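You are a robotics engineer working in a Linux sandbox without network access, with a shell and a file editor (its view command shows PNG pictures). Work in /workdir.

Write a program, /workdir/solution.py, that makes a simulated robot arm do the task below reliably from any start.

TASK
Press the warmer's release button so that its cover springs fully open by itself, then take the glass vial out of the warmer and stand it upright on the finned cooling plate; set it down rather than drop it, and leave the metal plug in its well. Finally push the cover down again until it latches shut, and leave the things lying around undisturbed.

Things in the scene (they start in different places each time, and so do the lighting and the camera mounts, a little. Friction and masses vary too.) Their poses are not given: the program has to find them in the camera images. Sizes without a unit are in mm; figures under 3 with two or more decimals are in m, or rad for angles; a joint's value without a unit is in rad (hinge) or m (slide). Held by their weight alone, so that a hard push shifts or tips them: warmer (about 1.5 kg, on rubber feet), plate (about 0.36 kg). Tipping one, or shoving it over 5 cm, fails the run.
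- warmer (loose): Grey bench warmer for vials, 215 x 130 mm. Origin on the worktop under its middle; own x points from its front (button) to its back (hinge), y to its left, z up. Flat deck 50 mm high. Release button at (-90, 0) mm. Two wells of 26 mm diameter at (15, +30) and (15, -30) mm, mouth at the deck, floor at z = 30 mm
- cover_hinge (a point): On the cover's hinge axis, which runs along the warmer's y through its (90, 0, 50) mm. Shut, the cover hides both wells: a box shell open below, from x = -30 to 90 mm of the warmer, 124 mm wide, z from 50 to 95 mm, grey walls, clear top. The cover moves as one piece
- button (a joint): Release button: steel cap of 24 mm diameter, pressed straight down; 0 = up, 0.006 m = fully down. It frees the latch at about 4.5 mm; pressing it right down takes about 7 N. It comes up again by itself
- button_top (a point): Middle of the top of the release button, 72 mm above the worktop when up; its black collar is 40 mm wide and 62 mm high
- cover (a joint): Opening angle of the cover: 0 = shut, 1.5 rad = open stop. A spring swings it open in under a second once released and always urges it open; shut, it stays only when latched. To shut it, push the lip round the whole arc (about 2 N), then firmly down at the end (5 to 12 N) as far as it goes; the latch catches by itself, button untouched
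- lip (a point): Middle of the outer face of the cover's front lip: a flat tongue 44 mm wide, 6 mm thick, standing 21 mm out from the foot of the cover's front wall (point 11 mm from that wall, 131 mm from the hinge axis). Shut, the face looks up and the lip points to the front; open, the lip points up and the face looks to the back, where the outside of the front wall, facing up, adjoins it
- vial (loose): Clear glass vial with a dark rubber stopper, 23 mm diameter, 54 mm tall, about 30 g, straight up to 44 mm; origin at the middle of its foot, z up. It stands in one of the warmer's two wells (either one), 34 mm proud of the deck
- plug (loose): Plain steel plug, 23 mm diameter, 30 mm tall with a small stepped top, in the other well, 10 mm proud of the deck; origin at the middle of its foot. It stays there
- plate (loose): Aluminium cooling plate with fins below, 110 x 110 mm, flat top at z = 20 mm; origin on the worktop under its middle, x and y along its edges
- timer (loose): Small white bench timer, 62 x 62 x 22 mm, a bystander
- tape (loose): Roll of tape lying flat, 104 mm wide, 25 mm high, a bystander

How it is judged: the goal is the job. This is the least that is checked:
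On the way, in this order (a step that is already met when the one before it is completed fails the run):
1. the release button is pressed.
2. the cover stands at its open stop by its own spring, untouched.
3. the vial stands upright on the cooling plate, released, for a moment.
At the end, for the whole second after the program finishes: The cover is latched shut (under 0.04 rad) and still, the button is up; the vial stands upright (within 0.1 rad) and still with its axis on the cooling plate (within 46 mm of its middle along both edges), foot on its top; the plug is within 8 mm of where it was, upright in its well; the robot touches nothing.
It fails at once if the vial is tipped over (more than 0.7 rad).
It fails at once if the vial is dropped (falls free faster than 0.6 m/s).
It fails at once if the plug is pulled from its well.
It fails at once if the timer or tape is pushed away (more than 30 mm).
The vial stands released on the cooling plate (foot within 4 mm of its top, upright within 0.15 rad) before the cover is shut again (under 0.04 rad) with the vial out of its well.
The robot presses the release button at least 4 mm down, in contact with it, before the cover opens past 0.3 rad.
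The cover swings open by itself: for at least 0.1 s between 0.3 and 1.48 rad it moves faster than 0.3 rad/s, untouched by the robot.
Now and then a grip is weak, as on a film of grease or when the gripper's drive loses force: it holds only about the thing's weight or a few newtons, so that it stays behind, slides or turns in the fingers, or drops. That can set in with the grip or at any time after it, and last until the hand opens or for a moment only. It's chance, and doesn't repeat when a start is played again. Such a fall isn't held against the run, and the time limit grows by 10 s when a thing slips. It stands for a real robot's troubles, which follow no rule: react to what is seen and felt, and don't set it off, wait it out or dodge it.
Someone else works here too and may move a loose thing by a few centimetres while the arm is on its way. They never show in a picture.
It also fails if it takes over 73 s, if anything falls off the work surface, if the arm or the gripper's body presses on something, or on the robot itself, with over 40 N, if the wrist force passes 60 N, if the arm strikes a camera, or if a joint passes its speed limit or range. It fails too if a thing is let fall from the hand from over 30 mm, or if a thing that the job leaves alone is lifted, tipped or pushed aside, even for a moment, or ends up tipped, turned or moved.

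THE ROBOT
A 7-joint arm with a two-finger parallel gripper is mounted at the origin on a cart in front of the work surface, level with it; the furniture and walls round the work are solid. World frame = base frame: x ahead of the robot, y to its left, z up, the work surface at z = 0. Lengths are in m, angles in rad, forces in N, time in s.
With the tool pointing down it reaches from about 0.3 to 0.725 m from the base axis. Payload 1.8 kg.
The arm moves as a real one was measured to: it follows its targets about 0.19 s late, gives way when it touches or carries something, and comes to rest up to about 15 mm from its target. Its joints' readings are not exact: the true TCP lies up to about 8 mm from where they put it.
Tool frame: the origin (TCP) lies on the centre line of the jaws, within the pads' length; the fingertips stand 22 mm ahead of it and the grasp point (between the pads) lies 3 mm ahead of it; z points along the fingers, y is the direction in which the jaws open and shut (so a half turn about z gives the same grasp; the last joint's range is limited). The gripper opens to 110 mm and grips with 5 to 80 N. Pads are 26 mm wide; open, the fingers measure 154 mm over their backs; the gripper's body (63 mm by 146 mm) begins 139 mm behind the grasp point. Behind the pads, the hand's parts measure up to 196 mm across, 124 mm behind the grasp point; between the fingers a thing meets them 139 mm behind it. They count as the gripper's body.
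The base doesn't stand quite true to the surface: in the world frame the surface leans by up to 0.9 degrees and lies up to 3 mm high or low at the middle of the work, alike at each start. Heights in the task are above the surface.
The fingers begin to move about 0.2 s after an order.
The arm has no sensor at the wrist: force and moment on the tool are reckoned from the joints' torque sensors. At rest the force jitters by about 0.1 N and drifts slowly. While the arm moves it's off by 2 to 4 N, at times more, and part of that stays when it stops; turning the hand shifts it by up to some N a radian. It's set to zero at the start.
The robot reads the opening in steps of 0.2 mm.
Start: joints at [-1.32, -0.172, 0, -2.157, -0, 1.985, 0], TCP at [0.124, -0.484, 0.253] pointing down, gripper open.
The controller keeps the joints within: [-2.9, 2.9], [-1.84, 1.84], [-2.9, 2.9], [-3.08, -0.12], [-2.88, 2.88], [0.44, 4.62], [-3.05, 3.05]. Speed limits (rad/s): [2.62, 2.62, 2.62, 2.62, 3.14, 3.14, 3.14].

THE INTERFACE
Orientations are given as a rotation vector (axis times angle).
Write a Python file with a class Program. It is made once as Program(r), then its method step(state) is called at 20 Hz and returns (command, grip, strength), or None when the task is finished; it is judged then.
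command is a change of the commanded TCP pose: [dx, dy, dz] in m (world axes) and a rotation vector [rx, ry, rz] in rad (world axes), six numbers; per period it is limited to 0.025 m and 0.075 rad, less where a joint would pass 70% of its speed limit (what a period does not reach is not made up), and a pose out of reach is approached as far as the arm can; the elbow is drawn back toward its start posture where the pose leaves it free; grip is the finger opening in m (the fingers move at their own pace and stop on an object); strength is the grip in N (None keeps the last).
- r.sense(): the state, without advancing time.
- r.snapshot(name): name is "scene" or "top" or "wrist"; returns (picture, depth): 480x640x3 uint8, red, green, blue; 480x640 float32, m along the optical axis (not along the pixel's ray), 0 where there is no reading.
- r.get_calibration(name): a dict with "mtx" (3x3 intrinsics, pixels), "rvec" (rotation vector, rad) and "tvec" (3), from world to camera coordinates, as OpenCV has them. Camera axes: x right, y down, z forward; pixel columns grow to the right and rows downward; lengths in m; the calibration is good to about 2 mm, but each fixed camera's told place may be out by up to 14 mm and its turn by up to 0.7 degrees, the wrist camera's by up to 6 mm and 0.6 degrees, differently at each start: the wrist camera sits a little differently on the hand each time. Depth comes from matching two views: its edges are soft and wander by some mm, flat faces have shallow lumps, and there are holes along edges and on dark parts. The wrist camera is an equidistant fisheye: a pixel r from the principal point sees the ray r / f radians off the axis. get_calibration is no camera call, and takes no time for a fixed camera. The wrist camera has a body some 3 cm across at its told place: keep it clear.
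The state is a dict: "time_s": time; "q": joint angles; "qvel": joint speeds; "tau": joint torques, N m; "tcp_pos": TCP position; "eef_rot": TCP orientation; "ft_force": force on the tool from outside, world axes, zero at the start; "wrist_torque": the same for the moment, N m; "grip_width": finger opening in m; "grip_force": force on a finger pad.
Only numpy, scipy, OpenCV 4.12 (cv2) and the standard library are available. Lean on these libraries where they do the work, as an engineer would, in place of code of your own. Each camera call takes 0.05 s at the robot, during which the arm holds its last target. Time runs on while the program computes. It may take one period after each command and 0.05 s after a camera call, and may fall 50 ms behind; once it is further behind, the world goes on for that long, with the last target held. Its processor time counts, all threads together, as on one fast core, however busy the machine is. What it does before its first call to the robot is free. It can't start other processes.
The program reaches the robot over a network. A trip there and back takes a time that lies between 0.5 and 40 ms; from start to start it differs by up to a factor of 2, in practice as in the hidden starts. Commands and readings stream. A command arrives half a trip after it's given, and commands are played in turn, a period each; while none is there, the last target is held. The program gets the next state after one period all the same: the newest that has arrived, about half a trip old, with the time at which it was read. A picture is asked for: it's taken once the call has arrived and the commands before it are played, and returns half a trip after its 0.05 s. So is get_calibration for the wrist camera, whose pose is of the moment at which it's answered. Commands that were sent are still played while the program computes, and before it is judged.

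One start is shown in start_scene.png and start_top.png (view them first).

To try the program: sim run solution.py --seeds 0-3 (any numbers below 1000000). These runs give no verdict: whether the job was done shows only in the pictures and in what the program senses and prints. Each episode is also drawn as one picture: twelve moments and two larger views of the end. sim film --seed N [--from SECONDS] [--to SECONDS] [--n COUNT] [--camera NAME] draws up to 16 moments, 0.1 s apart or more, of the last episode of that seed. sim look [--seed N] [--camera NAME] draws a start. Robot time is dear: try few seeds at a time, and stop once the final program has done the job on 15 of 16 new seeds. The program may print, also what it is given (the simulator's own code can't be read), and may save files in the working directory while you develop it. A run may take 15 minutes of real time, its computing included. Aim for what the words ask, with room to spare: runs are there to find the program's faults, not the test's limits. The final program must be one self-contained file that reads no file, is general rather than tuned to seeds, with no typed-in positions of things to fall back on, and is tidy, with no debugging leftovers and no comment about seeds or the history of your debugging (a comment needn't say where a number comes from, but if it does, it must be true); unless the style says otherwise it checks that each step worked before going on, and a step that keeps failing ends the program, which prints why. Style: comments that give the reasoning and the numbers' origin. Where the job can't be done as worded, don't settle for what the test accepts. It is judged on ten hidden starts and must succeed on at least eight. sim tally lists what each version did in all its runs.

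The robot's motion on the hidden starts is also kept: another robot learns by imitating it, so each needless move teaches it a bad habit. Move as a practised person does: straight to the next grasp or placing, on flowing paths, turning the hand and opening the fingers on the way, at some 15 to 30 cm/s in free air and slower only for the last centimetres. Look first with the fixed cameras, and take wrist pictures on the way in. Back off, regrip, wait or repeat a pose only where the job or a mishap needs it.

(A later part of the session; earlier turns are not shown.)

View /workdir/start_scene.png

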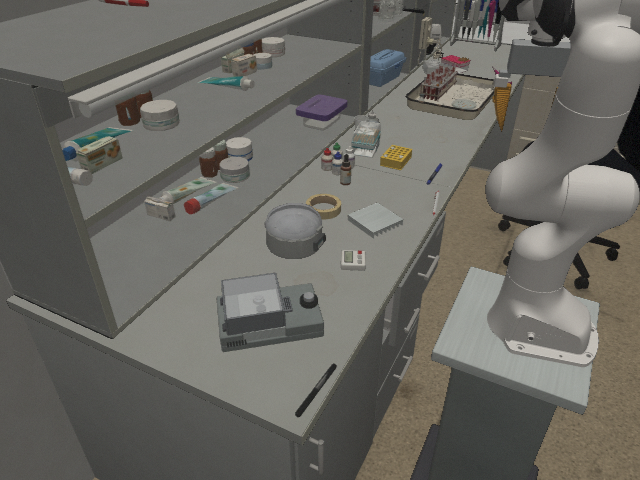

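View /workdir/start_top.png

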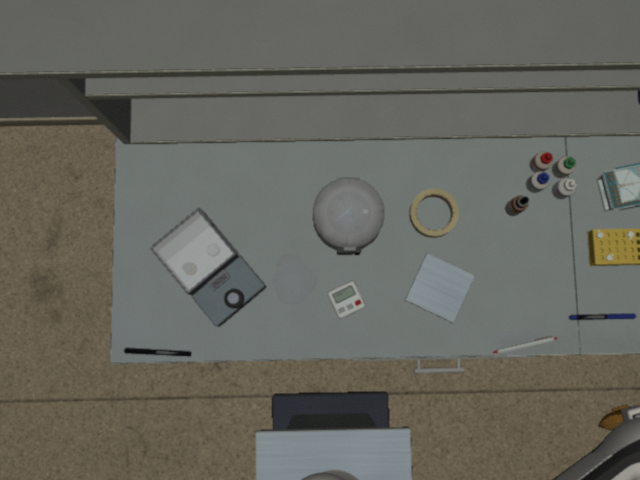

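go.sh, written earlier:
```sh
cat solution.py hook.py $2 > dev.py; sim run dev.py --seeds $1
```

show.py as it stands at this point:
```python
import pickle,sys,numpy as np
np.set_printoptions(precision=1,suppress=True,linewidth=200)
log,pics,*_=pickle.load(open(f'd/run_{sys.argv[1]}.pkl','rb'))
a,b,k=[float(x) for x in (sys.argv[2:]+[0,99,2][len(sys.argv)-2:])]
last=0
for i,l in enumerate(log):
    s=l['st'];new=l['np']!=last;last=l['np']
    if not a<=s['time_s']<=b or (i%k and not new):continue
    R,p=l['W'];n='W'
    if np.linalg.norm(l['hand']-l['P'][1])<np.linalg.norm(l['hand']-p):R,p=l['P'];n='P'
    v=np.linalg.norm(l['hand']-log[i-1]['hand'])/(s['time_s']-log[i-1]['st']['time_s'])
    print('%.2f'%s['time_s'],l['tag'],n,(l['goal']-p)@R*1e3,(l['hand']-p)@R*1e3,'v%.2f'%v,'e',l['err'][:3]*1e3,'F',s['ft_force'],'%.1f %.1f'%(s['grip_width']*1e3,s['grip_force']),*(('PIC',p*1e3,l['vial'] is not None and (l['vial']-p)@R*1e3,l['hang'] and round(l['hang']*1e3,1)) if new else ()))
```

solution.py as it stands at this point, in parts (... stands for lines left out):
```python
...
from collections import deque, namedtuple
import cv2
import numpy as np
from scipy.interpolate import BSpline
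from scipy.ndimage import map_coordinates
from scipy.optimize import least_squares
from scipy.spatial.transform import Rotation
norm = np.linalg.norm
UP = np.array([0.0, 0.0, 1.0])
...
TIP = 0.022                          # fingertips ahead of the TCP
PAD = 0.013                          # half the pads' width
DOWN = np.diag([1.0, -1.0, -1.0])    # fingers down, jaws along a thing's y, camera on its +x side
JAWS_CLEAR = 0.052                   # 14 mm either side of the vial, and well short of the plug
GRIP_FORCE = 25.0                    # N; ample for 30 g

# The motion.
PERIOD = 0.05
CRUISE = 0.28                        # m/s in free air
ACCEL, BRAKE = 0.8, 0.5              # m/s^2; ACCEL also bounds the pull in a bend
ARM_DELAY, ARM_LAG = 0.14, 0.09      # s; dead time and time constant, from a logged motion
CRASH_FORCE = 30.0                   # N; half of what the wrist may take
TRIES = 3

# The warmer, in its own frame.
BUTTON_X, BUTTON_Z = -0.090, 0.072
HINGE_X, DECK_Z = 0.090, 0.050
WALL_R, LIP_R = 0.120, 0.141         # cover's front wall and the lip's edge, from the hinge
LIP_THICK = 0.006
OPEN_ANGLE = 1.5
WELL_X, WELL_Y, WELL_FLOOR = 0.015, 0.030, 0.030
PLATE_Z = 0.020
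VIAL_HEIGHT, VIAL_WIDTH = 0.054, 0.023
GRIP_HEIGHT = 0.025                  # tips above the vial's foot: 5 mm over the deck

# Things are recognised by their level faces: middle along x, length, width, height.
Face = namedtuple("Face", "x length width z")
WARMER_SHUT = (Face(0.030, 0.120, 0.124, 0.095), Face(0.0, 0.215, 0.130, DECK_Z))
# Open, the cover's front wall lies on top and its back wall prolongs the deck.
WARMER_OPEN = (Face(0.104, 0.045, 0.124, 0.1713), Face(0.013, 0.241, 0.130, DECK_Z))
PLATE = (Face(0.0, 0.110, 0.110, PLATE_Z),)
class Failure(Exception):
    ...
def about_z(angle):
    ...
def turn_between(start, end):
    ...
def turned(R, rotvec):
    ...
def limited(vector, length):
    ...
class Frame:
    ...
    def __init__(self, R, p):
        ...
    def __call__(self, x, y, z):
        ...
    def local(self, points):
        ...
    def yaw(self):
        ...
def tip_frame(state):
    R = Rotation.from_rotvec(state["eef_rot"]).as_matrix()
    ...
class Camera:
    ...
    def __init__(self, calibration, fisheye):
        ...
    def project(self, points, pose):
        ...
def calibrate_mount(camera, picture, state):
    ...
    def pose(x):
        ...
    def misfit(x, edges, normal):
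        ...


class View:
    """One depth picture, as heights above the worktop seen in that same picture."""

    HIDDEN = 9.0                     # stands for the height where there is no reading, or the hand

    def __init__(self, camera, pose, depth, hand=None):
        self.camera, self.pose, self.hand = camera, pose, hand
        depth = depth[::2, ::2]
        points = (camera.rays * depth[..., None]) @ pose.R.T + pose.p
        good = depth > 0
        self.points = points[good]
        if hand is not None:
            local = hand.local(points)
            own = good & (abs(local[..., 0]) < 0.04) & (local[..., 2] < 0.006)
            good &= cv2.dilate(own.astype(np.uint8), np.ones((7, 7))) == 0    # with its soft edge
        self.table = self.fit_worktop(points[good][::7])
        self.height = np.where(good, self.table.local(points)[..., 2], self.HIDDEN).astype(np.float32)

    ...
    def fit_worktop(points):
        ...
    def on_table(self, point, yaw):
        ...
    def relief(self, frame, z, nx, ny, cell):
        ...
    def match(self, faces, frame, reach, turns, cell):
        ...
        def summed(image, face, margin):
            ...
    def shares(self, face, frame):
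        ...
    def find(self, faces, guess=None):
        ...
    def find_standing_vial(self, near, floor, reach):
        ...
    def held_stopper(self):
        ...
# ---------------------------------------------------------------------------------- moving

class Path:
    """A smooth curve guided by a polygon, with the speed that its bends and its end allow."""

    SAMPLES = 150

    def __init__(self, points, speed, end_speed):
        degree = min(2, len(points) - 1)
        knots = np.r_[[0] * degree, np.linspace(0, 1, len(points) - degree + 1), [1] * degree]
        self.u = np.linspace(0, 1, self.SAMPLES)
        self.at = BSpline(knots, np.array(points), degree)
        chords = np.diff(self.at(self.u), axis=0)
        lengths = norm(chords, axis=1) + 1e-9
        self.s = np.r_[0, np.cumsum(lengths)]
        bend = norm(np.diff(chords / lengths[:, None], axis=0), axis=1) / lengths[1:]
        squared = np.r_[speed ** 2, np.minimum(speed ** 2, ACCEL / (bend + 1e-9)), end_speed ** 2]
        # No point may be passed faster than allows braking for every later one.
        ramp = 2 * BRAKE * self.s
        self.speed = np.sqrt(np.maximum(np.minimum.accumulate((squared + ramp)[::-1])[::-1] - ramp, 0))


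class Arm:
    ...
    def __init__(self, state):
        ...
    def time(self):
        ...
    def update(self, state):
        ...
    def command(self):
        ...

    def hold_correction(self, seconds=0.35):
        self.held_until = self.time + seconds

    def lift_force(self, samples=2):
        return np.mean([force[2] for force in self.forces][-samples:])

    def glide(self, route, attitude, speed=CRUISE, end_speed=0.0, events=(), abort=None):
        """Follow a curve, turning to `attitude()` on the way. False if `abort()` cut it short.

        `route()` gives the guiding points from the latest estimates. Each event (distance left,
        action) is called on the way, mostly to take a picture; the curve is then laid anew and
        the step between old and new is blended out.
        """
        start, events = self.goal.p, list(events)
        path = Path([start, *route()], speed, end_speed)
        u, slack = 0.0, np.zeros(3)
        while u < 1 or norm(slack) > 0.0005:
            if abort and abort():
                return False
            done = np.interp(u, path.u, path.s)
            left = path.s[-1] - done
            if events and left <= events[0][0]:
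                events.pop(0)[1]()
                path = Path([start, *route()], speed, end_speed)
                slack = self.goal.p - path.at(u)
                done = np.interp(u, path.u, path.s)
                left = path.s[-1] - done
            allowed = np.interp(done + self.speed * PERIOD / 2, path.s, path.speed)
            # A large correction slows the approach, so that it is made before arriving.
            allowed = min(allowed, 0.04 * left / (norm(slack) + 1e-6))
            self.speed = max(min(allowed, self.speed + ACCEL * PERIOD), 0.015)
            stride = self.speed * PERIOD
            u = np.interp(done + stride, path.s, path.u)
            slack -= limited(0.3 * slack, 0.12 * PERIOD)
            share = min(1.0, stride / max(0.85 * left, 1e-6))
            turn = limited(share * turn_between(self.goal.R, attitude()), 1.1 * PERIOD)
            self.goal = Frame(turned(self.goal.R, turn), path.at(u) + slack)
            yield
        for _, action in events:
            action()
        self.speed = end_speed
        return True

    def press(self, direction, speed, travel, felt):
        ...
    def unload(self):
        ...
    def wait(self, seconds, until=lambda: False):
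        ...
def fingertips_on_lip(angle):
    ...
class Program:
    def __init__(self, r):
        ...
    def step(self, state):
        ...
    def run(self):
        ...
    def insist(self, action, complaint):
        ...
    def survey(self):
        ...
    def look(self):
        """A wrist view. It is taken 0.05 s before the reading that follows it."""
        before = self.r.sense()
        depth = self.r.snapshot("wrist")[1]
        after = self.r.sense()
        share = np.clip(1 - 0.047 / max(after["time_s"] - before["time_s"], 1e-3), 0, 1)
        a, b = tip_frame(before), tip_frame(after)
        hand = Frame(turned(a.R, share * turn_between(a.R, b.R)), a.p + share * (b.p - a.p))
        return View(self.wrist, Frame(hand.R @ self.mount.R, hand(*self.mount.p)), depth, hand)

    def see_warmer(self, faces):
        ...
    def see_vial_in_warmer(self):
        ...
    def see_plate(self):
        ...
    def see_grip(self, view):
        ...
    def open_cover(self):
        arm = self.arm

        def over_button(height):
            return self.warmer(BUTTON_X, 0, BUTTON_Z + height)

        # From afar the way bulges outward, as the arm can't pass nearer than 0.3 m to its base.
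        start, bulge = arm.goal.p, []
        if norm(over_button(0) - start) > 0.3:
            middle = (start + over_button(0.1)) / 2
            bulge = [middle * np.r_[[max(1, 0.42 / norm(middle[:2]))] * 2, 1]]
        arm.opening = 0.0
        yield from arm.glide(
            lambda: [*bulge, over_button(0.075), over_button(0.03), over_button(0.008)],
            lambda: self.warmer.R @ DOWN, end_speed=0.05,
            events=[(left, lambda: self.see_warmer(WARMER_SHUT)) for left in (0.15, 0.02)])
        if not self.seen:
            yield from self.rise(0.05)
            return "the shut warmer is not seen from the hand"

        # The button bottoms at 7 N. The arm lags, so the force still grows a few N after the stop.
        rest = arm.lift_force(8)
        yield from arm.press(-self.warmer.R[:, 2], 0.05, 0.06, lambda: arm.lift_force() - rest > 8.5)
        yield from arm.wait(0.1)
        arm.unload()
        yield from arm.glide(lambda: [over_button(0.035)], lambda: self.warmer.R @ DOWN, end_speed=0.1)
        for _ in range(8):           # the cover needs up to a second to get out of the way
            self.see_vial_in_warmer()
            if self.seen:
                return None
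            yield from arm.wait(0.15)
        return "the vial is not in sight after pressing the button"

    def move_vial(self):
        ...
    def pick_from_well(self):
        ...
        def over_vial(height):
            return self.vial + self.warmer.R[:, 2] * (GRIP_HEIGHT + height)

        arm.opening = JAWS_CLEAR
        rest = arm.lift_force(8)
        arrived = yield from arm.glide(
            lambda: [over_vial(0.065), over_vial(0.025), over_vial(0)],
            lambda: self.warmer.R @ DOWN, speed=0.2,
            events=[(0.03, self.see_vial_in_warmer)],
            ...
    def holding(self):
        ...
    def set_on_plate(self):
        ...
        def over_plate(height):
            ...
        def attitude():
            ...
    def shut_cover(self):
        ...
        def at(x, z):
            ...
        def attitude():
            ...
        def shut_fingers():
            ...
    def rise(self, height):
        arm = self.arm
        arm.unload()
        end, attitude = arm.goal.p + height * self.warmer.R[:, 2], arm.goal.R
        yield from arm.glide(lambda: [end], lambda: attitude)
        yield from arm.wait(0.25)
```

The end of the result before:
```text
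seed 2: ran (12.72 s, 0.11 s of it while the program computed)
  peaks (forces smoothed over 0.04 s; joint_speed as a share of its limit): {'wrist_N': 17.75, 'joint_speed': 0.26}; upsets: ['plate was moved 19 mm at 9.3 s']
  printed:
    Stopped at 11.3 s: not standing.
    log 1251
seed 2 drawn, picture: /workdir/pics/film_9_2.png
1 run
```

```bash
cd /workdir; python3 show.py 1251; cat > pv.py <<'E'
import pickle,sys,numpy as np,cv2
log,pics,*_=pickle.load(open(f'd/run_{sys.argv[1]}.pkl','rb'))
sel=pics[slice(*map(int,sys.argv[2:4]))] if len(sys.argv)>2 else pics[2:]
T=[]
for n,t,im,d,_ in sel:
    a=im[...,::-1].copy();cv2.putText(a,'%.2f'%t,(10,470),0,1,(255,255,255),2);T.append(a)
while len(T)%3:T.append(T[0]*0)
cv2.imwrite('m.png',np.vstack([np.hstack(T[i:i+3]) for i in range(0,len(T),3)]))
E
python3 pv.py 1251
```

View /workdir/m.png

```text
0.00  P [-11.1 392.1 234.7] [-11.1 392.1 234.7] v-0.04 e [0. 0. 0.] F [0. 0. 0.] 110.4 0.0 PIC [ 453.5 -268.2    0. ] False None
0.33 open_cover/glide P [ -9.3 386.3 234.2] [-11.  392.1 234.7] v0.00 e [-0.  0. -0.] F [ 0.2 -0.3 -0.4] 110.4 0.0
0.43 open_cover/glide P [ -5.2 373.  232.9] [-11.1 392.  234.7] v0.00 e [-0.  -0.1  0. ] F [-0.  -0.3 -0.4] 110.4 0.0
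0.53 open_cover/glide P [  1.5 352.1 230.9] [-11.5 389.9 234.4] v0.03 e [-0.3 -0.8  0. ] F [-0.9 -2.2  1.6] 103.7 0.0
0.63 open_cover/glide P [ 10.2 325.7 228.3] [-11.4 382.  232.4] v0.10 e [-0.7 -2.8 -0.2] F [ 0.5 -0.8 -0.8] 68.3 0.0
0.73 open_cover/glide P [ 19.3 299.3 225.7] [ -8.6 365.7 228.9] v0.19 e [-0.8 -5.5 -1. ] F [-2.1 -3.2 -0.8] 27.1 0.0
0.83 open_cover/glide P [ 28.9 273.1 223. ] [ -2.3 341.3 225.6] v0.27 e [-0.4 -8.1 -2.1] F [-2.8 -3.6  0.7] 3.6 0.0
0.93 open_cover/glide P [ 38.8 247.1 220.3] [  7.2 311.8 223.6] v0.32 e [ 0.9 -9.7 -2.9] F [-0.7 -3.  -1.2] 0.4 0.0
1.03 open_cover/glide P [ 49.2 221.2 217.5] [ 19.  281.  222.9] v0.33 e [ 3.  -9.9 -3. ] F [ 1.3 -2.   0.6] 0.4 0.0
1.13 open_cover/glide P [ 60.  195.6 214.6] [ 31.9 252.4 222.5] v0.31 e [ 4.9 -9.  -2.5] F [ 0.8 -2.   0.4] 0.4 0.0
1.23 open_cover/glide P [ 71.4 170.2 211.7] [ 45.1 226.9 221.5] v0.28 e [ 6.1 -7.8 -1.7] F [-1.1  1.   0.5] 0.4 0.0
1.33 open_cover/glide P [ 83.3 145.  208.8] [ 58.1 203.5 219.2] v0.27 e [ 6.3 -6.5 -0.8] F [ 0.6  0.  -0.4] 0.4 0.0
1.43 open_cover/glide P [ 95.8 120.2 205.7] [ 70.6 180.6 215.8] v0.26 e [ 5.8 -5.3 -0.2] F [-0.1 -1.3  0.2] 0.4 0.0
1.53 open_cover/glide P [109.1  95.7 202.6] [ 82.7 157.1 211.7] v0.27 e [ 4.9 -4.4  0.1] F [-0.2 -0.3 -0.1] 0.4 0.0
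1.63 open_cover/glide P [123.   71.6 199.4] [ 94.7 132.9 207.6] v0.28 e [ 4.1 -3.6  0.1] F [-1.4 -1.8  0.2] 0.4 0.0
1.73 open_cover/glide P [137.7  48.  196.1] [106.9 108.2 203.8] v0.28 e [ 3.5 -2.9 -0.1] F [-1.3  1.9  0.1] 0.4 0.0
1.83 open_cover/glide P [153.3  25.  192.7] [119.8  83.5 200.3] v0.28 e [ 3.1 -2.3 -0.3] F [ 0.5 -0.3 -1.5] 0.4 0.0
1.93 open_cover/glide P [169.8   2.6 189.2] [133.4  59.4 197.1] v0.28 e [ 2.8 -1.8 -0.4] F [-0.4  1.2 -0.9] 0.4 0.0
2.03 open_cover/glide P [187.3 -18.9 185.6] [147.9  36.  194. ] v0.28 e [ 2.6 -1.4 -0.5] F [ 0.7  1.  -0.9] 0.4 0.0
2.13 open_cover/glide P [205.9 -39.5 181.9] [163.5  13.4 190.9] v0.28 e [ 2.5 -1.1 -0.4] F [-0.3  0.5 -0.2] 0.4 0.0
2.23 open_cover/glide P [225.7 -58.9 178.1] [180.4  -8.1 188.1] v0.27 e [ 2.2 -1.  -0.2] F [-0.9  2.9 -0.5] 0.4 0.0
2.33 open_cover/glide P [246.8 -76.9 174.2] [198.4 -28.4 185.3] v0.27 e [ 1.8 -0.8  0.3] F [ 0.6  0.2 -0.4] 0.4 0.0
2.43 open_cover/glide P [268.3 -94.3 170. ] [217.7 -47.6 182.6] v0.27 e [ 1.2 -0.8  1. ] F [-0.8  0.9 -2. ] 0.4 0.0
2.53 open_cover/glide P [ 289.8 -111.7  165.6] [237.9 -65.7 179.4] v0.27 e [ 0.5 -1.   1.9] F [-0.5  1.8 -1.4] 0.4 0.0
2.63 open_cover/glide W [-146.5  -89.7  160.6] [-186.  -147.5  175.3] v0.27 e [-0.2 -1.3  2.7] F [1.  0.4 0.1] 0.4 0.0
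2.73 open_cover/glide W [-127.8  -65.7  153.6] [-167.6 -123.5  167.3] v0.27 e [-1.  -1.8  3.3] F [ 1.   1.8 -0.9] 0.4 0.0 PIC [485.3 205.    0.8] False None
2.90 open_cover/glide W [-115.7  -43.3  148.2] [-147.   -88.6  156.5] v0.22 e [-2.8 -4.1  2.9] F [-0.5  3.8 -1.1] 0.4 0.0
3.00 open_cover/glide W [-105.1  -25.2  142.5] [-138.6  -73.1  151.5] v0.18 e [-4.4 -5.9  2. ] F [-1.8  0.1  1.6] 0.4 0.0
3.10 open_cover/glide W [-96.9 -11.5 136.6] [-127.4  -55.7  147.6] v0.22 e [-5.4 -7.3  1.3] F [-0.3  0.8 -0.2] 0.4 0.0
3.20 open_cover/glide W [-91.5  -2.7 130.4] [-114.3  -35.1  144. ] v0.25 e [-6.  -7.8  1.2] F [-1.3  2.  -0.1] 0.4 0.0
3.30 open_cover/glide W [-89.9  -0.  123.6] [-102.3  -14.8  139.8] v0.23 e [-6.7 -6.6  1.5] F [-1.7  2.4  1.4] 0.4 0.0
3.40 open_cover/glide W [-89.9  -0.  110.3] [-93.9  -0.5 134.6] v0.15 e [-7.3 -4.4  1.9] F [-0.3  4.  -0.1] 0.4 0.0
3.50 open_cover/glide W [-90.   -0.   94.7] [-89.4   5.5 127.6] v0.09 e [-7.7 -2.3  2.2] F [-1.   0.9  1.5] 0.4 0.0
3.55 open_cover/glide W [-93.3   0.4  88.3] [-92.7   6.3 122.3] v0.09 e [-7.7 -1.5  2.4] F [-1.7  3.1  1.3] 0.4 0.0 PIC [490.5 206.2   2.1] False None
3.67 open_cover/glide W [-92.3   0.3  83.9] [-89.8   3.5 109.7] v0.11 e [-6.9 -0.9  3.3] F [-1.   1.8  0.5] 0.4 0.0
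3.77 open_cover/glide W [-91.1   0.1  79.8] [-88.9   1.6  98.6] v0.11 e [-5.7 -0.2  4.7] F [-1.3  2.7  1.2] 0.4 0.0
3.87 open_cover/glide W [-90.6   0.1  79.9] [-87.5  -0.2  88.7] v0.10 e [-4.3  0.1  4.7] F [-0.7  1.8  0.3] 0.4 0.0
3.97 open_cover/press W [-90.4   0.   77.4] [-87.4  -0.7  80.4] v0.08 e [-3.2  0.2  3.9] F [-0.4  1.5 -0.8] 0.4 0.0
4.07 open_cover/press W [-90.4   0.   72.4] [-87.9   0.   75.8] v0.04 e [-3.2  0.2  3.9] F [0.5 1.9 0.7] 0.4 0.0
4.17 open_cover/press W [-90.4   0.   67.4] [-87.8   0.2  74.8] v0.00 e [-3.2  0.2  3.9] F [-2.5  0.6  4.9] 0.4 1.6
4.27 open_cover/press W [-90.4   0.   62.4] [-87.8   0.2  74.4] v0.01 e [-3.2  0.2  3.9] F [-1.5  1.4  5.1] 0.4 1.8
4.37 open_cover/press W [-90.4   0.   57.4] [-87.8   0.2  72.8] v0.02 e [-3.2  0.2  3.9] F [-0.9  1.7  6.6] 0.4 2.3
4.47 open_cover/press W [-90.4   0.   52.4] [-87.7   0.2  70.1] v0.03 e [-3.2  0.2  3.9] F [-2.2  3.1  7. ] 0.4 2.9
4.57 open_cover/wait W [-90.4   0.   52.4] [-87.5   0.2  67.8] v0.01 e [-3.2  0.2  3.9] F [-7.   2.7 21.4] 0.4 9.8
4.67 open_cover/glide W [-90.1  -0.2  74. ] [-87.4   0.2  68.1] v0.00 e [-3.2  0.2  3.9] F [-6.9  1.7 17.2] 0.4 7.7
4.77 open_cover/glide W [-90.1  -0.1  88. ] [-87.2   0.3  68.6] v0.01 e [-3.2  0.2  3.9] F [-5.   1.1 10.3] 0.4 5.1
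4.87 open_cover/glide W [-90.   -0.  102.4] [-87.    0.1  69.9] v0.01 e [-3.2  0.2  3.9] F [-2.9  2.   5.1] 0.4 2.8
4.97 move_vial/pick_from_well/glide W [-83.3  -1.8 108. ] [-87.    0.   74.2] v0.06 e [-3.2  0.2  3.9] F [-2.7  2.3  0.9] 0.4 1.3 PIC [490.5 206.2   2.1] [ 14.9 -29.   32.8] None
5.13 move_vial/pick_from_well/glide W [-65.2  -6.9 110.4] [-83.9  -1.6  88.7] v0.09 e [-1.4  0.6 -1.2] F [-2.   1.6  0.1] 0.4 0.0
5.23 move_vial/pick_from_well/glide W [-46.  -12.2 112.5] [-79.8  -2.7  96.3] v0.09 e [-0.7  0.7 -3.5] F [-3.5  1.8 -0.4] 0.4 0.0
5.33 move_vial/pick_from_well/glide W [-26.7 -17.5 113.8] [-71.7  -4.4 104.8] v0.13 e [-1.3  0.7 -3.9] F [-3.2  1.8 -1.1] 23.3 0.0
5.43 move_vial/pick_from_well/glide W [ -8.2 -22.6 113.7] [-58.5  -8.5 114.6] v0.18 e [-3.1  0.5 -2.4] F [-3.2  2.   0. ] 48.0 0.0
5.53 move_vial/pick_from_well/glide W [  5.8 -26.5 111.5] [-41.6 -13.9 122.3] v0.20 e [-4.9 -0.   0.5] F [-2.7  1.9  0.4] 51.5 0.0
5.63 move_vial/pick_from_well/glide W [ 13.7 -28.7 106.7] [-22.9 -19.6 125.6] v0.20 e [-6.4 -0.6  3.8] F [-2.3  1.9  0.7] 51.9 0.0
5.73 move_vial/pick_from_well/glide W [ 14.9 -29.   97.8] [ -5.2 -24.7 123. ] v0.18 e [-7.  -1.   6.4] F [-1.4  0.9  1.4] 51.9 0.0
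5.83 move_vial/pick_from_well/glide W [ 14.9 -29.   81.8] [  8.4 -28.3 114.5] v0.16 e [-6.6 -1.2  7.5] F [-0.6  2.2  1.4] 51.9 0.0
5.88 move_vial/pick_from_well/glide W [ 15.1 -28.1  75.1] [ 12.5 -27.4 109.9] v0.15 e [-6.1 -1.3  7.4] F [-0.3  2.7  0.9] 51.9 0.0 PIC [491.2 204.8   0.6] [ 15.1 -30.5  30.4] None
6.00 move_vial/pick_from_well/glide W [ 15.1 -28.9  68.5] [ 14.2 -27.8  92.2] v0.15 e [-6.  -1.4  6.7] F [-0.1  2.9  0.3] 51.9 0.0
6.10 move_vial/pick_from_well/glide W [ 15.1 -29.7  59.7] [ 13.3 -26.7  77.7] v0.14 e [-6.3 -1.3  5.4] F [-1.4  2.6 -0.9] 51.9 0.0
6.20 move_vial/pick_from_well/glide W [ 15.1 -30.1  56.4] [ 14.8 -26.6  66.4] v0.11 e [-6.4 -0.8  3.5] F [-0.1  1.8  0.2] 51.9 0.0
6.30 move_vial/pick_from_well/wait W [ 15.1 -30.2  55.8] [ 18.  -27.4  58. ] v0.08 e [-5.5  0.1  2. ] F [ 0.2  0.3 -0.5] 51.9 0.0
6.40 move_vial/pick_from_well/wait W [ 15.1 -30.2  55.8] [ 19.7 -28.3  53.2] v0.04 e [-4.3  0.9  0.7] F [-5.9  3.2 11.5] 51.9 7.1
6.50 move_vial/pick_from_well/wait W [ 15.1 -30.2  55.8] [ 20.9 -28.3  54.3] v0.02 e [-3.1  2.   0.5] F [-3.6  1.4 -0.3] 51.9 0.0
6.60 move_vial/pick_from_well/wait W [ 15.1 -30.2  55.8] [ 22.1 -28.8  53.6] v0.01 e [-1.5  3.   0. ] F [-4.8  3.   4.8] 51.9 2.9
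6.70 move_vial/pick_from_well/wait W [ 15.1 -30.2  55.8] [ 22.  -28.7  54. ] v0.00 e [-0.1  4.1 -0.4] F [-1.6  2.4  0.7] 51.9 0.4
6.80 move_vial/pick_from_well/wait W [ 15.1 -30.2  55.8] [ 22.  -29.   53.8] v0.00 e [ 1.2  5.  -0.8] F [-0.7  3.4  1.6] 51.9 1.3
6.90 move_vial/pick_from_well/wait W [ 15.1 -30.2  55.8] [ 21.6 -29.2  54. ] v0.01 e [ 2.5  5.9 -1.2] F [-0.7  3.7  0.7] 51.9 0.6
7.00 move_vial/pick_from_well/wait W [ 15.1 -30.2  55.8] [ 20.5 -30.3  54. ] v0.02 e [ 3.6  6.3 -1.6] F [-1.2  3.   2. ] 51.9 0.6
7.10 move_vial/pick_from_well/wait W [ 15.1 -30.2  55.8] [ 18.8 -31.6  54.1] v0.02 e [ 4.4  6.3 -2. ] F [-2.   2.6  0.7] 51.9 0.5
7.20 move_vial/pick_from_well/wait W [ 15.1 -30.2  55.8] [ 17.1 -32.6  54.2] v0.02 e [ 5.   5.8 -2.3] F [-3.   3.9  1.3] 51.9 0.4
7.30 move_vial/pick_from_well/wait W [ 15.1 -30.2  55.8] [ 15.8 -33.2  54.2] v0.01 e [ 5.3  5.1 -2.7] F [-1.8  2.9  0.8] 51.9 0.3
7.40 move_vial/pick_from_well/wait W [ 15.1 -30.2  55.8] [ 14.8 -33.3  54.3] v0.01 e [ 5.4  4.8 -2.8] F [-1.5  4.6  0.5] 45.2 0.2
7.50 move_vial/set_on_plate/glide W [ 15.1 -30.2  57.8] [ 14.3 -31.4  54.3] v0.04 e [ 5.4  4.8 -2.8] F [-2.8  4.2 -0.8] 20.3 25.0
7.60 move_vial/set_on_plate/glide W [ 15.1 -30.2  67.8] [ 14.  -30.   54.3] v0.01 e [ 5.4  4.8 -2.8] F [-1.6  2.   0.2] 20.3 25.0
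7.70 move_vial/set_on_plate/glide W [ 15.1 -30.2  85.3] [ 13.9 -31.2  54.7] v0.02 e [ 5.4  4.8 -2.8] F [-1.   1.8 -2.5] 20.3 25.0
7.80 move_vial/set_on_plate/glide W [ 14.2 -31.5 100.2] [ 15.  -31.9  57.7] v0.04 e [ 5.4  4.8 -2.8] F [-2.1  4.2 -3.6] 20.3 25.0
7.90 move_vial/set_on_plate/glide W [  9.9 -38.  109.8] [ 14.5 -32.2  66. ] v0.10 e [ 5.4  4.8 -2.8] F [-3.1  3.4 -3.8] 20.3 25.0
8.00 move_vial/set_on_plate/glide W [  1.  -51.4 115. ] [ 13.7 -33.2  80.1] v0.15 e [ 5.5  4.4 -5.7] F [-0.5  3.  -2.1] 20.3 25.0
8.10 move_vial/set_on_plate/glide W [-12.9 -72.2 115.3] [ 11.9 -39.6  95.5] v0.17 e [ 6.   3.7 -8.3] F [-1.2  2.5 -0.6] 20.3 25.0
8.20 move_vial/set_on_plate/glide W [-28.4 -95.5 115.1] [  7.2 -51.1 108.8] v0.19 e [ 7.3  3.2 -8.1] F [-0.4  5.1 -1.1] 20.3 25.0
8.30 move_vial/set_on_plate/glide W [ -43.8 -118.9  114.9] [ -0.9 -68.4 117.6] v0.22 e [ 9.3  3.2 -6.5] F [-0.7  6.3 -0.8] 20.3 25.0
8.40 move_vial/set_on_plate/glide W [ -59.3 -142.2  114.7] [-14.2 -91.9 120.2] v0.29 e [11.7  2.7 -4.8] F [-0.2  4.2 -0.2] 20.3 25.0
8.50 move_vial/set_on_plate/glide W [ -74.7 -165.6  114.5] [ -32.4 -118.1  118.4] v0.33 e [13.6  0.7 -4. ] F [-0.2  2.2 -0.6] 20.3 25.0
8.60 move_vial/set_on_plate/glide W [ -90.2 -188.9  114.3] [ -53.2 -143.   115.1] v0.32 e [14.3 -2.4 -4.2] F [ 0.4  1.8 -0.1] 20.3 25.0
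8.70 move_vial/set_on_plate/glide W [-105.6 -212.3  114.1] [ -73.3 -165.1  112.6] v0.29 e [13.7 -5.4 -5. ] F [-1.3  2.1 -1.9] 20.3 25.0
8.80 move_vial/set_on_plate/glide W [-121.1 -235.6  113.9] [ -91.3 -184.9  111.9] v0.26 e [12.3 -7.6 -5.8] F [1.  1.4 0.5] 20.3 25.0
8.90 move_vial/set_on_plate/glide W [-136.5 -259.   113.7] [-107.2 -204.   112.7] v0.25 e [10.6 -8.7 -6.1] F [ 0.9  2.2 -1.2] 20.3 25.0
9.00 move_vial/set_on_plate/glide P [ 118.6 -100.1  116.7] [ 173.7 -136.4  117.1] v0.25 e [ 8.7 -9.  -5.9] F [-0.4  2.  -1.4] 20.3 25.0
9.10 move_vial/set_on_plate/glide P [ 97.1 -82.2 116.1] [ 154.5 -119.8  118.7] v0.26 e [ 6.9 -8.7 -5.3] F [0.4 3.2 0.3] 20.3 25.0
9.20 move_vial/set_on_plate/glide P [ 75.6 -64.3 115.1] [ 134.  -103.   119.5] v0.27 e [ 5.2 -8.2 -4.5] F [-0.3  2.8 -1.7] 20.3 25.0
9.30 move_vial/set_on_plate/glide P [ 69.4 -47.1 108.1] [134.  -85.9 115.5] v0.28 e [ 3.1 -7.6 -3.7] F [-0.6  2.4 -0.7] 20.3 25.0 PIC [ 467.1 -287.8    6.8] [ 367.2 -300.    31.7] 21.9
9.47 move_vial/set_on_plate/glide P [ 42.6 -31.1 105.4] [104.3 -54.8 114.4] v0.23 e [-0.9 -5.4 -2.3] F [-0.6  1.1 -1.8] 20.3 25.0
9.57 move_vial/set_on_plate/glide P [ 23.3 -18.2 102.2] [ 89.9 -42.6 113.6] v0.19 e [-5.2 -2.7 -1.1] F [-2.2  2.6 -0.3] 20.3 25.0
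9.67 move_vial/set_on_plate/glide P [ 9.7 -8.4 98.2] [ 69.7 -32.5 113. ] v0.24 e [-8.3  0.1  0.4] F [-0.8  3.5 -0.7] 20.3 25.0
9.77 move_vial/set_on_plate/glide P [ 1.4 -2.1 93.4] [ 46.  -21.7 110.9] v0.26 e [-10.2   2.3   2.3] F [-0.6  0.8  0.1] 20.3 25.0
9.87 move_vial/set_on_plate/glide P [-0.8 -0.3 87. ] [ 24.3 -11.3 106.2] v0.23 e [-11.3   2.8   3.7] F [ 0.1  0.4 -0.1] 20.3 25.0
9.97 move_vial/set_on_plate/glide P [-0.4 -0.1 73.7] [ 8.4 -3.4 98.8] v0.18 e [-11.7   2.3   4.3] F [ 0.4 -1.1  0.9] 20.3 25.0
10.07 move_vial/set_on_plate/glide P [-0.8 -0.6 61.9] [-1.8 -0.1 92.1] v0.13 e [-11.7   1.    3.9] F [ 0.8 -0.1 -0.6] 20.3 25.0 PIC [ 465.5 -287.4    4. ] [ 369.  -297.3   35.8] 21.8
10.23 move_vial/set_on_plate/glide P [-0.4 -0.3 52.2] [-4.8 -2.1 72.1] v0.12 e [-10.6   0.1   3.6] F [-0.3 -0.5 -0.6] 20.3 25.0
10.33 move_vial/set_on_plate/glide P [-0.2 -0.1 48.3] [-4.2 -4.3 61.9] v0.10 e [-9.2  0.   3. ] F [ 0.3  1.7 -0.3] 20.3 25.0
10.43 move_vial/set_on_plate/press P [-0.2 -0.1 45.3] [-4.5 -5.9 53.2] v0.08 e [-8.3  0.   2.5] F [ 1.  -0.2 -0.8] 20.3 25.0
10.53 move_vial/set_on_plate/press P [-0.2 -0.1 42.3] [-4.5 -5.8 46.5] v0.06 e [-8.3  0.   2.5] F [0.1 0.  0.2] 20.3 25.0
10.63 move_vial/set_on_plate/wait P [-0.2 -0.2 43. ] [-4.6 -5.  42.9] v0.03 e [-8.3  0.   2.5] F [-0.7  2.7  8.2] 20.3 25.0
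10.73 move_vial/set_on_plate/wait P [-0.2 -0.2 43. ] [-5.9 -5.4 43. ] v0.01 e [-8.3  0.   2.5] F [0.9 2.4 2.7] 20.3 25.0
10.83 move_vial/set_on_plate/wait P [-0.2 -0.2 43. ] [-6.4 -5.4 43. ] v0.00 e [-8.3  0.   2.5] F [-0.1  0.8  4.6] 20.3 25.0
10.93 move_vial/set_on_plate/glide P [-0.2 -0.1 45. ] [-6.1 -5.4 42.5] v0.01 e [-8.3  0.   2.5] F [ 0.8 -0.3 -1.1] 41.6 0.0
11.03 move_vial/set_on_plate/glide P [-0.2 -0.1 55. ] [-5.4 -5.4 41.9] v0.01 e [-8.3  0.   2.5] F [ 0.7 -1.2 -0.3] 50.7 0.0
11.13 move_vial/set_on_plate/glide P [-0.1 -0.1 73. ] [-5.  -5.7 41.7] v0.00 e [-5.4 -0.5  1.6] F [1.  0.2 0.3] 51.9 0.0
11.23 move_vial/set_on_plate/glide P [-0.   0.  91.8] [-5.4 -6.5 43. ] v0.03 e [-3.4 -0.8 -1. ] F [-0.7  0.6 -1. ] 51.9 0.0
11.28  P [-0.   0.  91.8] [-6.3 -7.3 45.7] v0.06 e [-2.1 -1.  -3.1] F [-0.2  1.5  0.1] 51.9 0.0 PIC [ 465.5 -287.4    4. ] [-6.1 -5.4 20.7] 21.8
```

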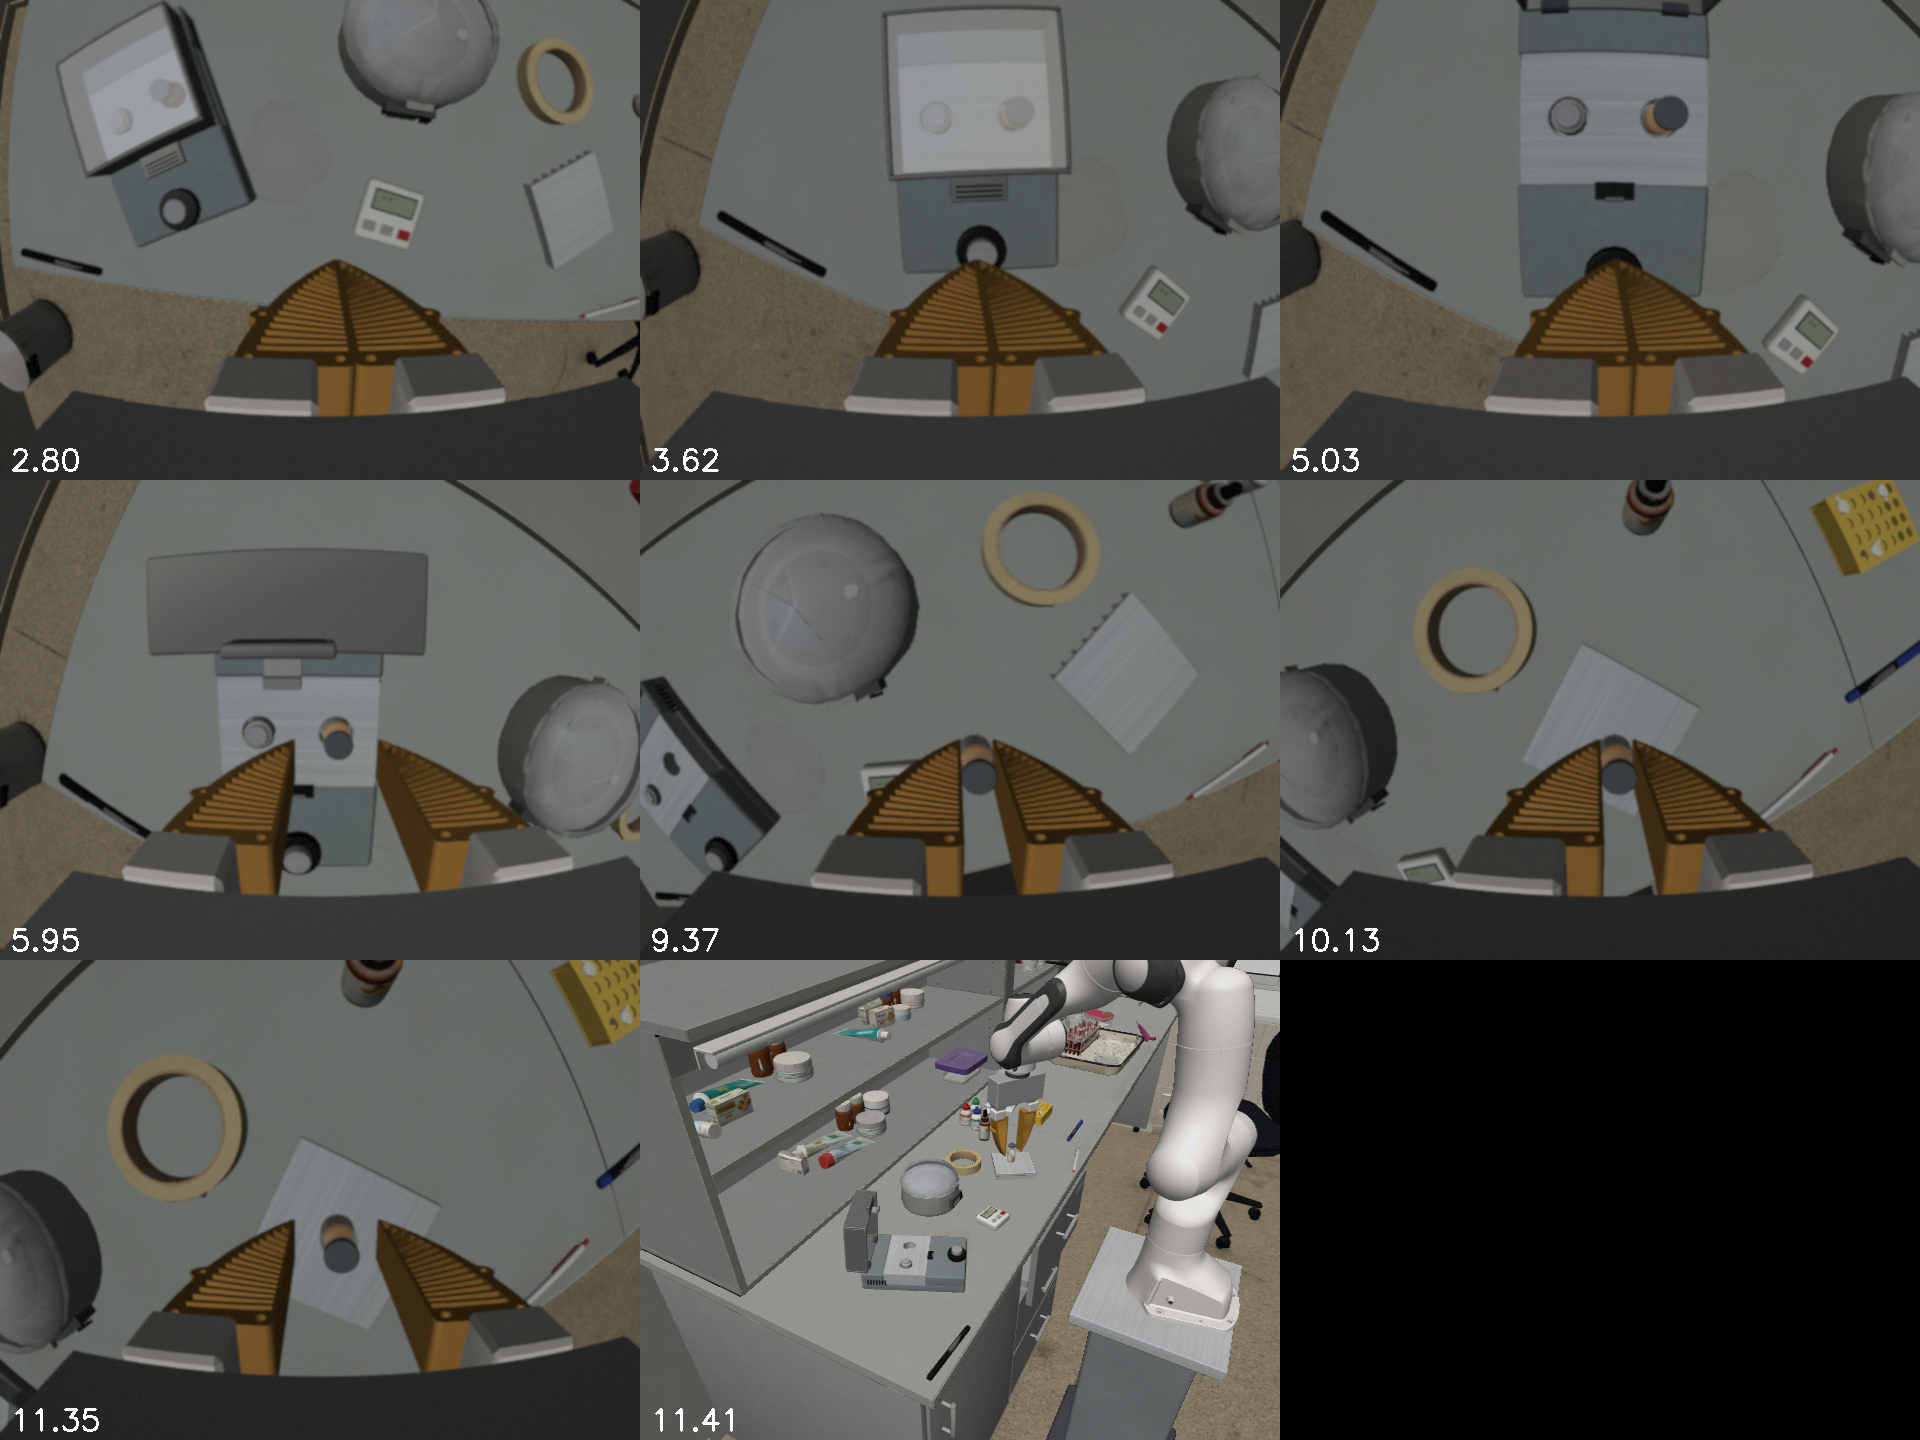

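```bash
cd /workdir; cat > fit.py <<'E'
import pickle,numpy as np,sys
from scipy.signal import lfilter,bilinear
from scipy.optimize import least_squares
np.set_printoptions(precision=3,suppress=True)
D=[]
log=pickle.load(open('d/ex_1114.pkl','rb'))[0]
D.append((np.array([l[3]['time_s'] for l in log]),np.array([l[1] for l in log]),np.array([l[3]['tcp_pos'] for l in log]),np.array([l[0] not in('press','hold','up') for l in log])))
for n in sys.argv[1:]:
    log=pickle.load(open(f'd/run_{n}.pkl','rb'))[0]
    t=np.array([l['st']['time_s'] for l in log])
    bad=np.array([('glide' not in l['tag']) for l in log]);bad=np.convolve(bad,np.ones(8))[:len(t)]>0
    D.append((t,np.array([l['goal']-l['err'][:3] for l in log])+[0,0,.022],np.array([l['st']['tcp_pos'] for l in log]),~bad))
def mod(x,t,ref,kind):
    tt=np.arange(0,t[-1],.005);u=ref[np.searchsorted(t,tt,'right')-1]
    b,a=bilinear([1],[x[2]**2 if kind else 0,x[1],1],200);y=lfilter(b,a,u-u[0],axis=0)+u[0]
    if kind==2:
        z=y.copy()
        for i in range(1,len(y)):
            d=y[i]-z[i-1];z[i]=y[i]-np.clip(d,-abs(x[3]),abs(x[3]))
        y=z
    return np.array([np.interp(t-x[0],tt,y[:,k]) for k in range(3)]).T
for kind in(0,1,2):
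    def res(x):
        o=[]
        for t,ref,pos,m in D:
            e=pos-mod(x,t,ref,kind);o.append((e[6:]-e[:-6])[m[6:]&m[:-6]])
        return np.vstack(o)
    r=least_squares(lambda x:res(x).ravel(),[.05,.15,.08,.002],x_scale=[.1,.1,.1,.002]);print(kind,r.x,res(r.x).std(0)*1e3)
    if kind==0:print(res([.14,.09,0,0]).std(0)*1e3)
E
python3 fit.py 1251
```

```text
0 [0.214 0.029 0.08  0.002] [2.815 2.838 2.556]
[3.094 2.753 2.772]
1 [0.09  0.14  0.11  0.002] [2.768 2.642 2.547]
2 [0.073 0.147 0.122 0.001] [2.737 2.546 2.502]
```

```bash
cd /workdir; python3 - <<'E'
s=open('solution.py').read()
def rep(a,b):
    global s
    assert s.count(a)==1,a
    s=s.replace(a,b)
rep("0.14, 0.09 ","0.17, 0.06 ")
rep("GRIP_HEIGHT = 0.025                  # tips above the vial's foot: 5 mm over the deck","GRIP_HEIGHT = 0.027                  # tips above the vial's foot: 7 mm over the deck")
rep("depth, hand=None):","depth, hand=None, opening=0.0):")
rep("""            own = good & (abs(local[..., 0]) < 0.04) & (local[..., 2] < 0.006)
""","""            between = (abs(local[..., 1]) < opening / 2 - 0.004) & (local[..., 2] > -0.08)
            own = good & (abs(local[..., 0]) < 0.04) & (local[..., 2] < 0.006) & ~between
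""")
rep("""        return View(self.wrist, Frame(hand.R @ self.mount.R, hand(*self.mount.p)), depth, hand)""",
"""        return View(self.wrist, Frame(hand.R @ self.mount.R, hand(*self.mount.p)), depth,
                    hand, before["grip_width"])""")
rep("1 - 0.047 /","1 - 0.058 /")
rep("It is taken 0.05 s before the reading that follows it.","It is taken 0.058 s (measured) before the reading that follows it.")
rep("""        # No point may be""","""        if gentle:                   # ease in, so that the arm has settled when it arrives
            squared = np.minimum(squared, (max(end_speed, 0.025) + 2.5 * (self.s[-1] - self.s)) ** 2)
        # No point may be""")
rep("def __init__(self, points, speed, end_speed):","def __init__(self, points, speed, end_speed, gentle):")
s=s.replace("Path([start, *route()], speed, end_speed)","Path([start, *route()], speed, end_speed, gentle)")
rep("end_speed=0.0, events=(), abort=None):","end_speed=0.0, gentle=True,\n              events=(), abort=None):")
rep("lambda: self.warmer.R @ DOWN, end_speed=0.05,","lambda: self.warmer.R @ DOWN, end_speed=0.04,")
rep("0.05, 0.06, lambda: arm.lift_force() - rest > 8.5","0.04, 0.06, lambda: arm.lift_force() - rest > 8.5")
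rep("lambda: [end], lambda: attitude)","lambda: [end], lambda: attitude, gentle=False)")
rep("events=[(0.03, self.see_vial_in_warmer)]","events=[(0.028, self.see_vial_in_warmer)]")
open('solution.py','w').write(s)
E
bash go.sh 0-3
```

```text
seed 0: ran (18.74 s, 0.16 s of it while the program computed)
  peaks (forces smoothed over 0.04 s; joint_speed as a share of its limit): {'wrist_N': 21.24, 'joint_speed': 0.28}
  printed:
    Stopped at 17.3 s: the hand has run into something.
    log 1337
seed 1: ran (22.34 s, 0.1 s of it while the program computed)
  peaks (forces smoothed over 0.04 s; joint_speed as a share of its limit): {'wrist_N': 21.96, 'joint_speed': 0.29}
  printed:
    Done: the vial stands on the plate and the cover is latched.
    log 1339
seed 2: ran (19.82 s, 0.11 s of it while the program computed)
  peaks (forces smoothed over 0.04 s; joint_speed as a share of its limit): {'wrist_N': 23.62, 'joint_speed': 0.28}; upsets: ['plate was moved 19 mm at 9.2 s']
  printed:
    Done: the vial stands on the plate and the cover is latched.
    log 1340
seed 3: ran (19.28 s, 0.09 s of it while the program computed)
  peaks (forces smoothed over 0.04 s; joint_speed as a share of its limit): {'wrist_N': 21.84, 'joint_speed': 0.27}; upsets: ['plate was moved 25 mm at 1.4 s']
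  printed:
    Done: the vial stands on the plate and the cover is latched.
    log 1344
seed 0 drawn, picture: /workdir/pics/film_13_0.png
seed 1 drawn, picture: /workdir/pics/film_13_1.png
seed 2 drawn, picture: /workdir/pics/film_13_2.png
seed 3 drawn, picture: /workdir/pics/film_13_3.png
4 run
```

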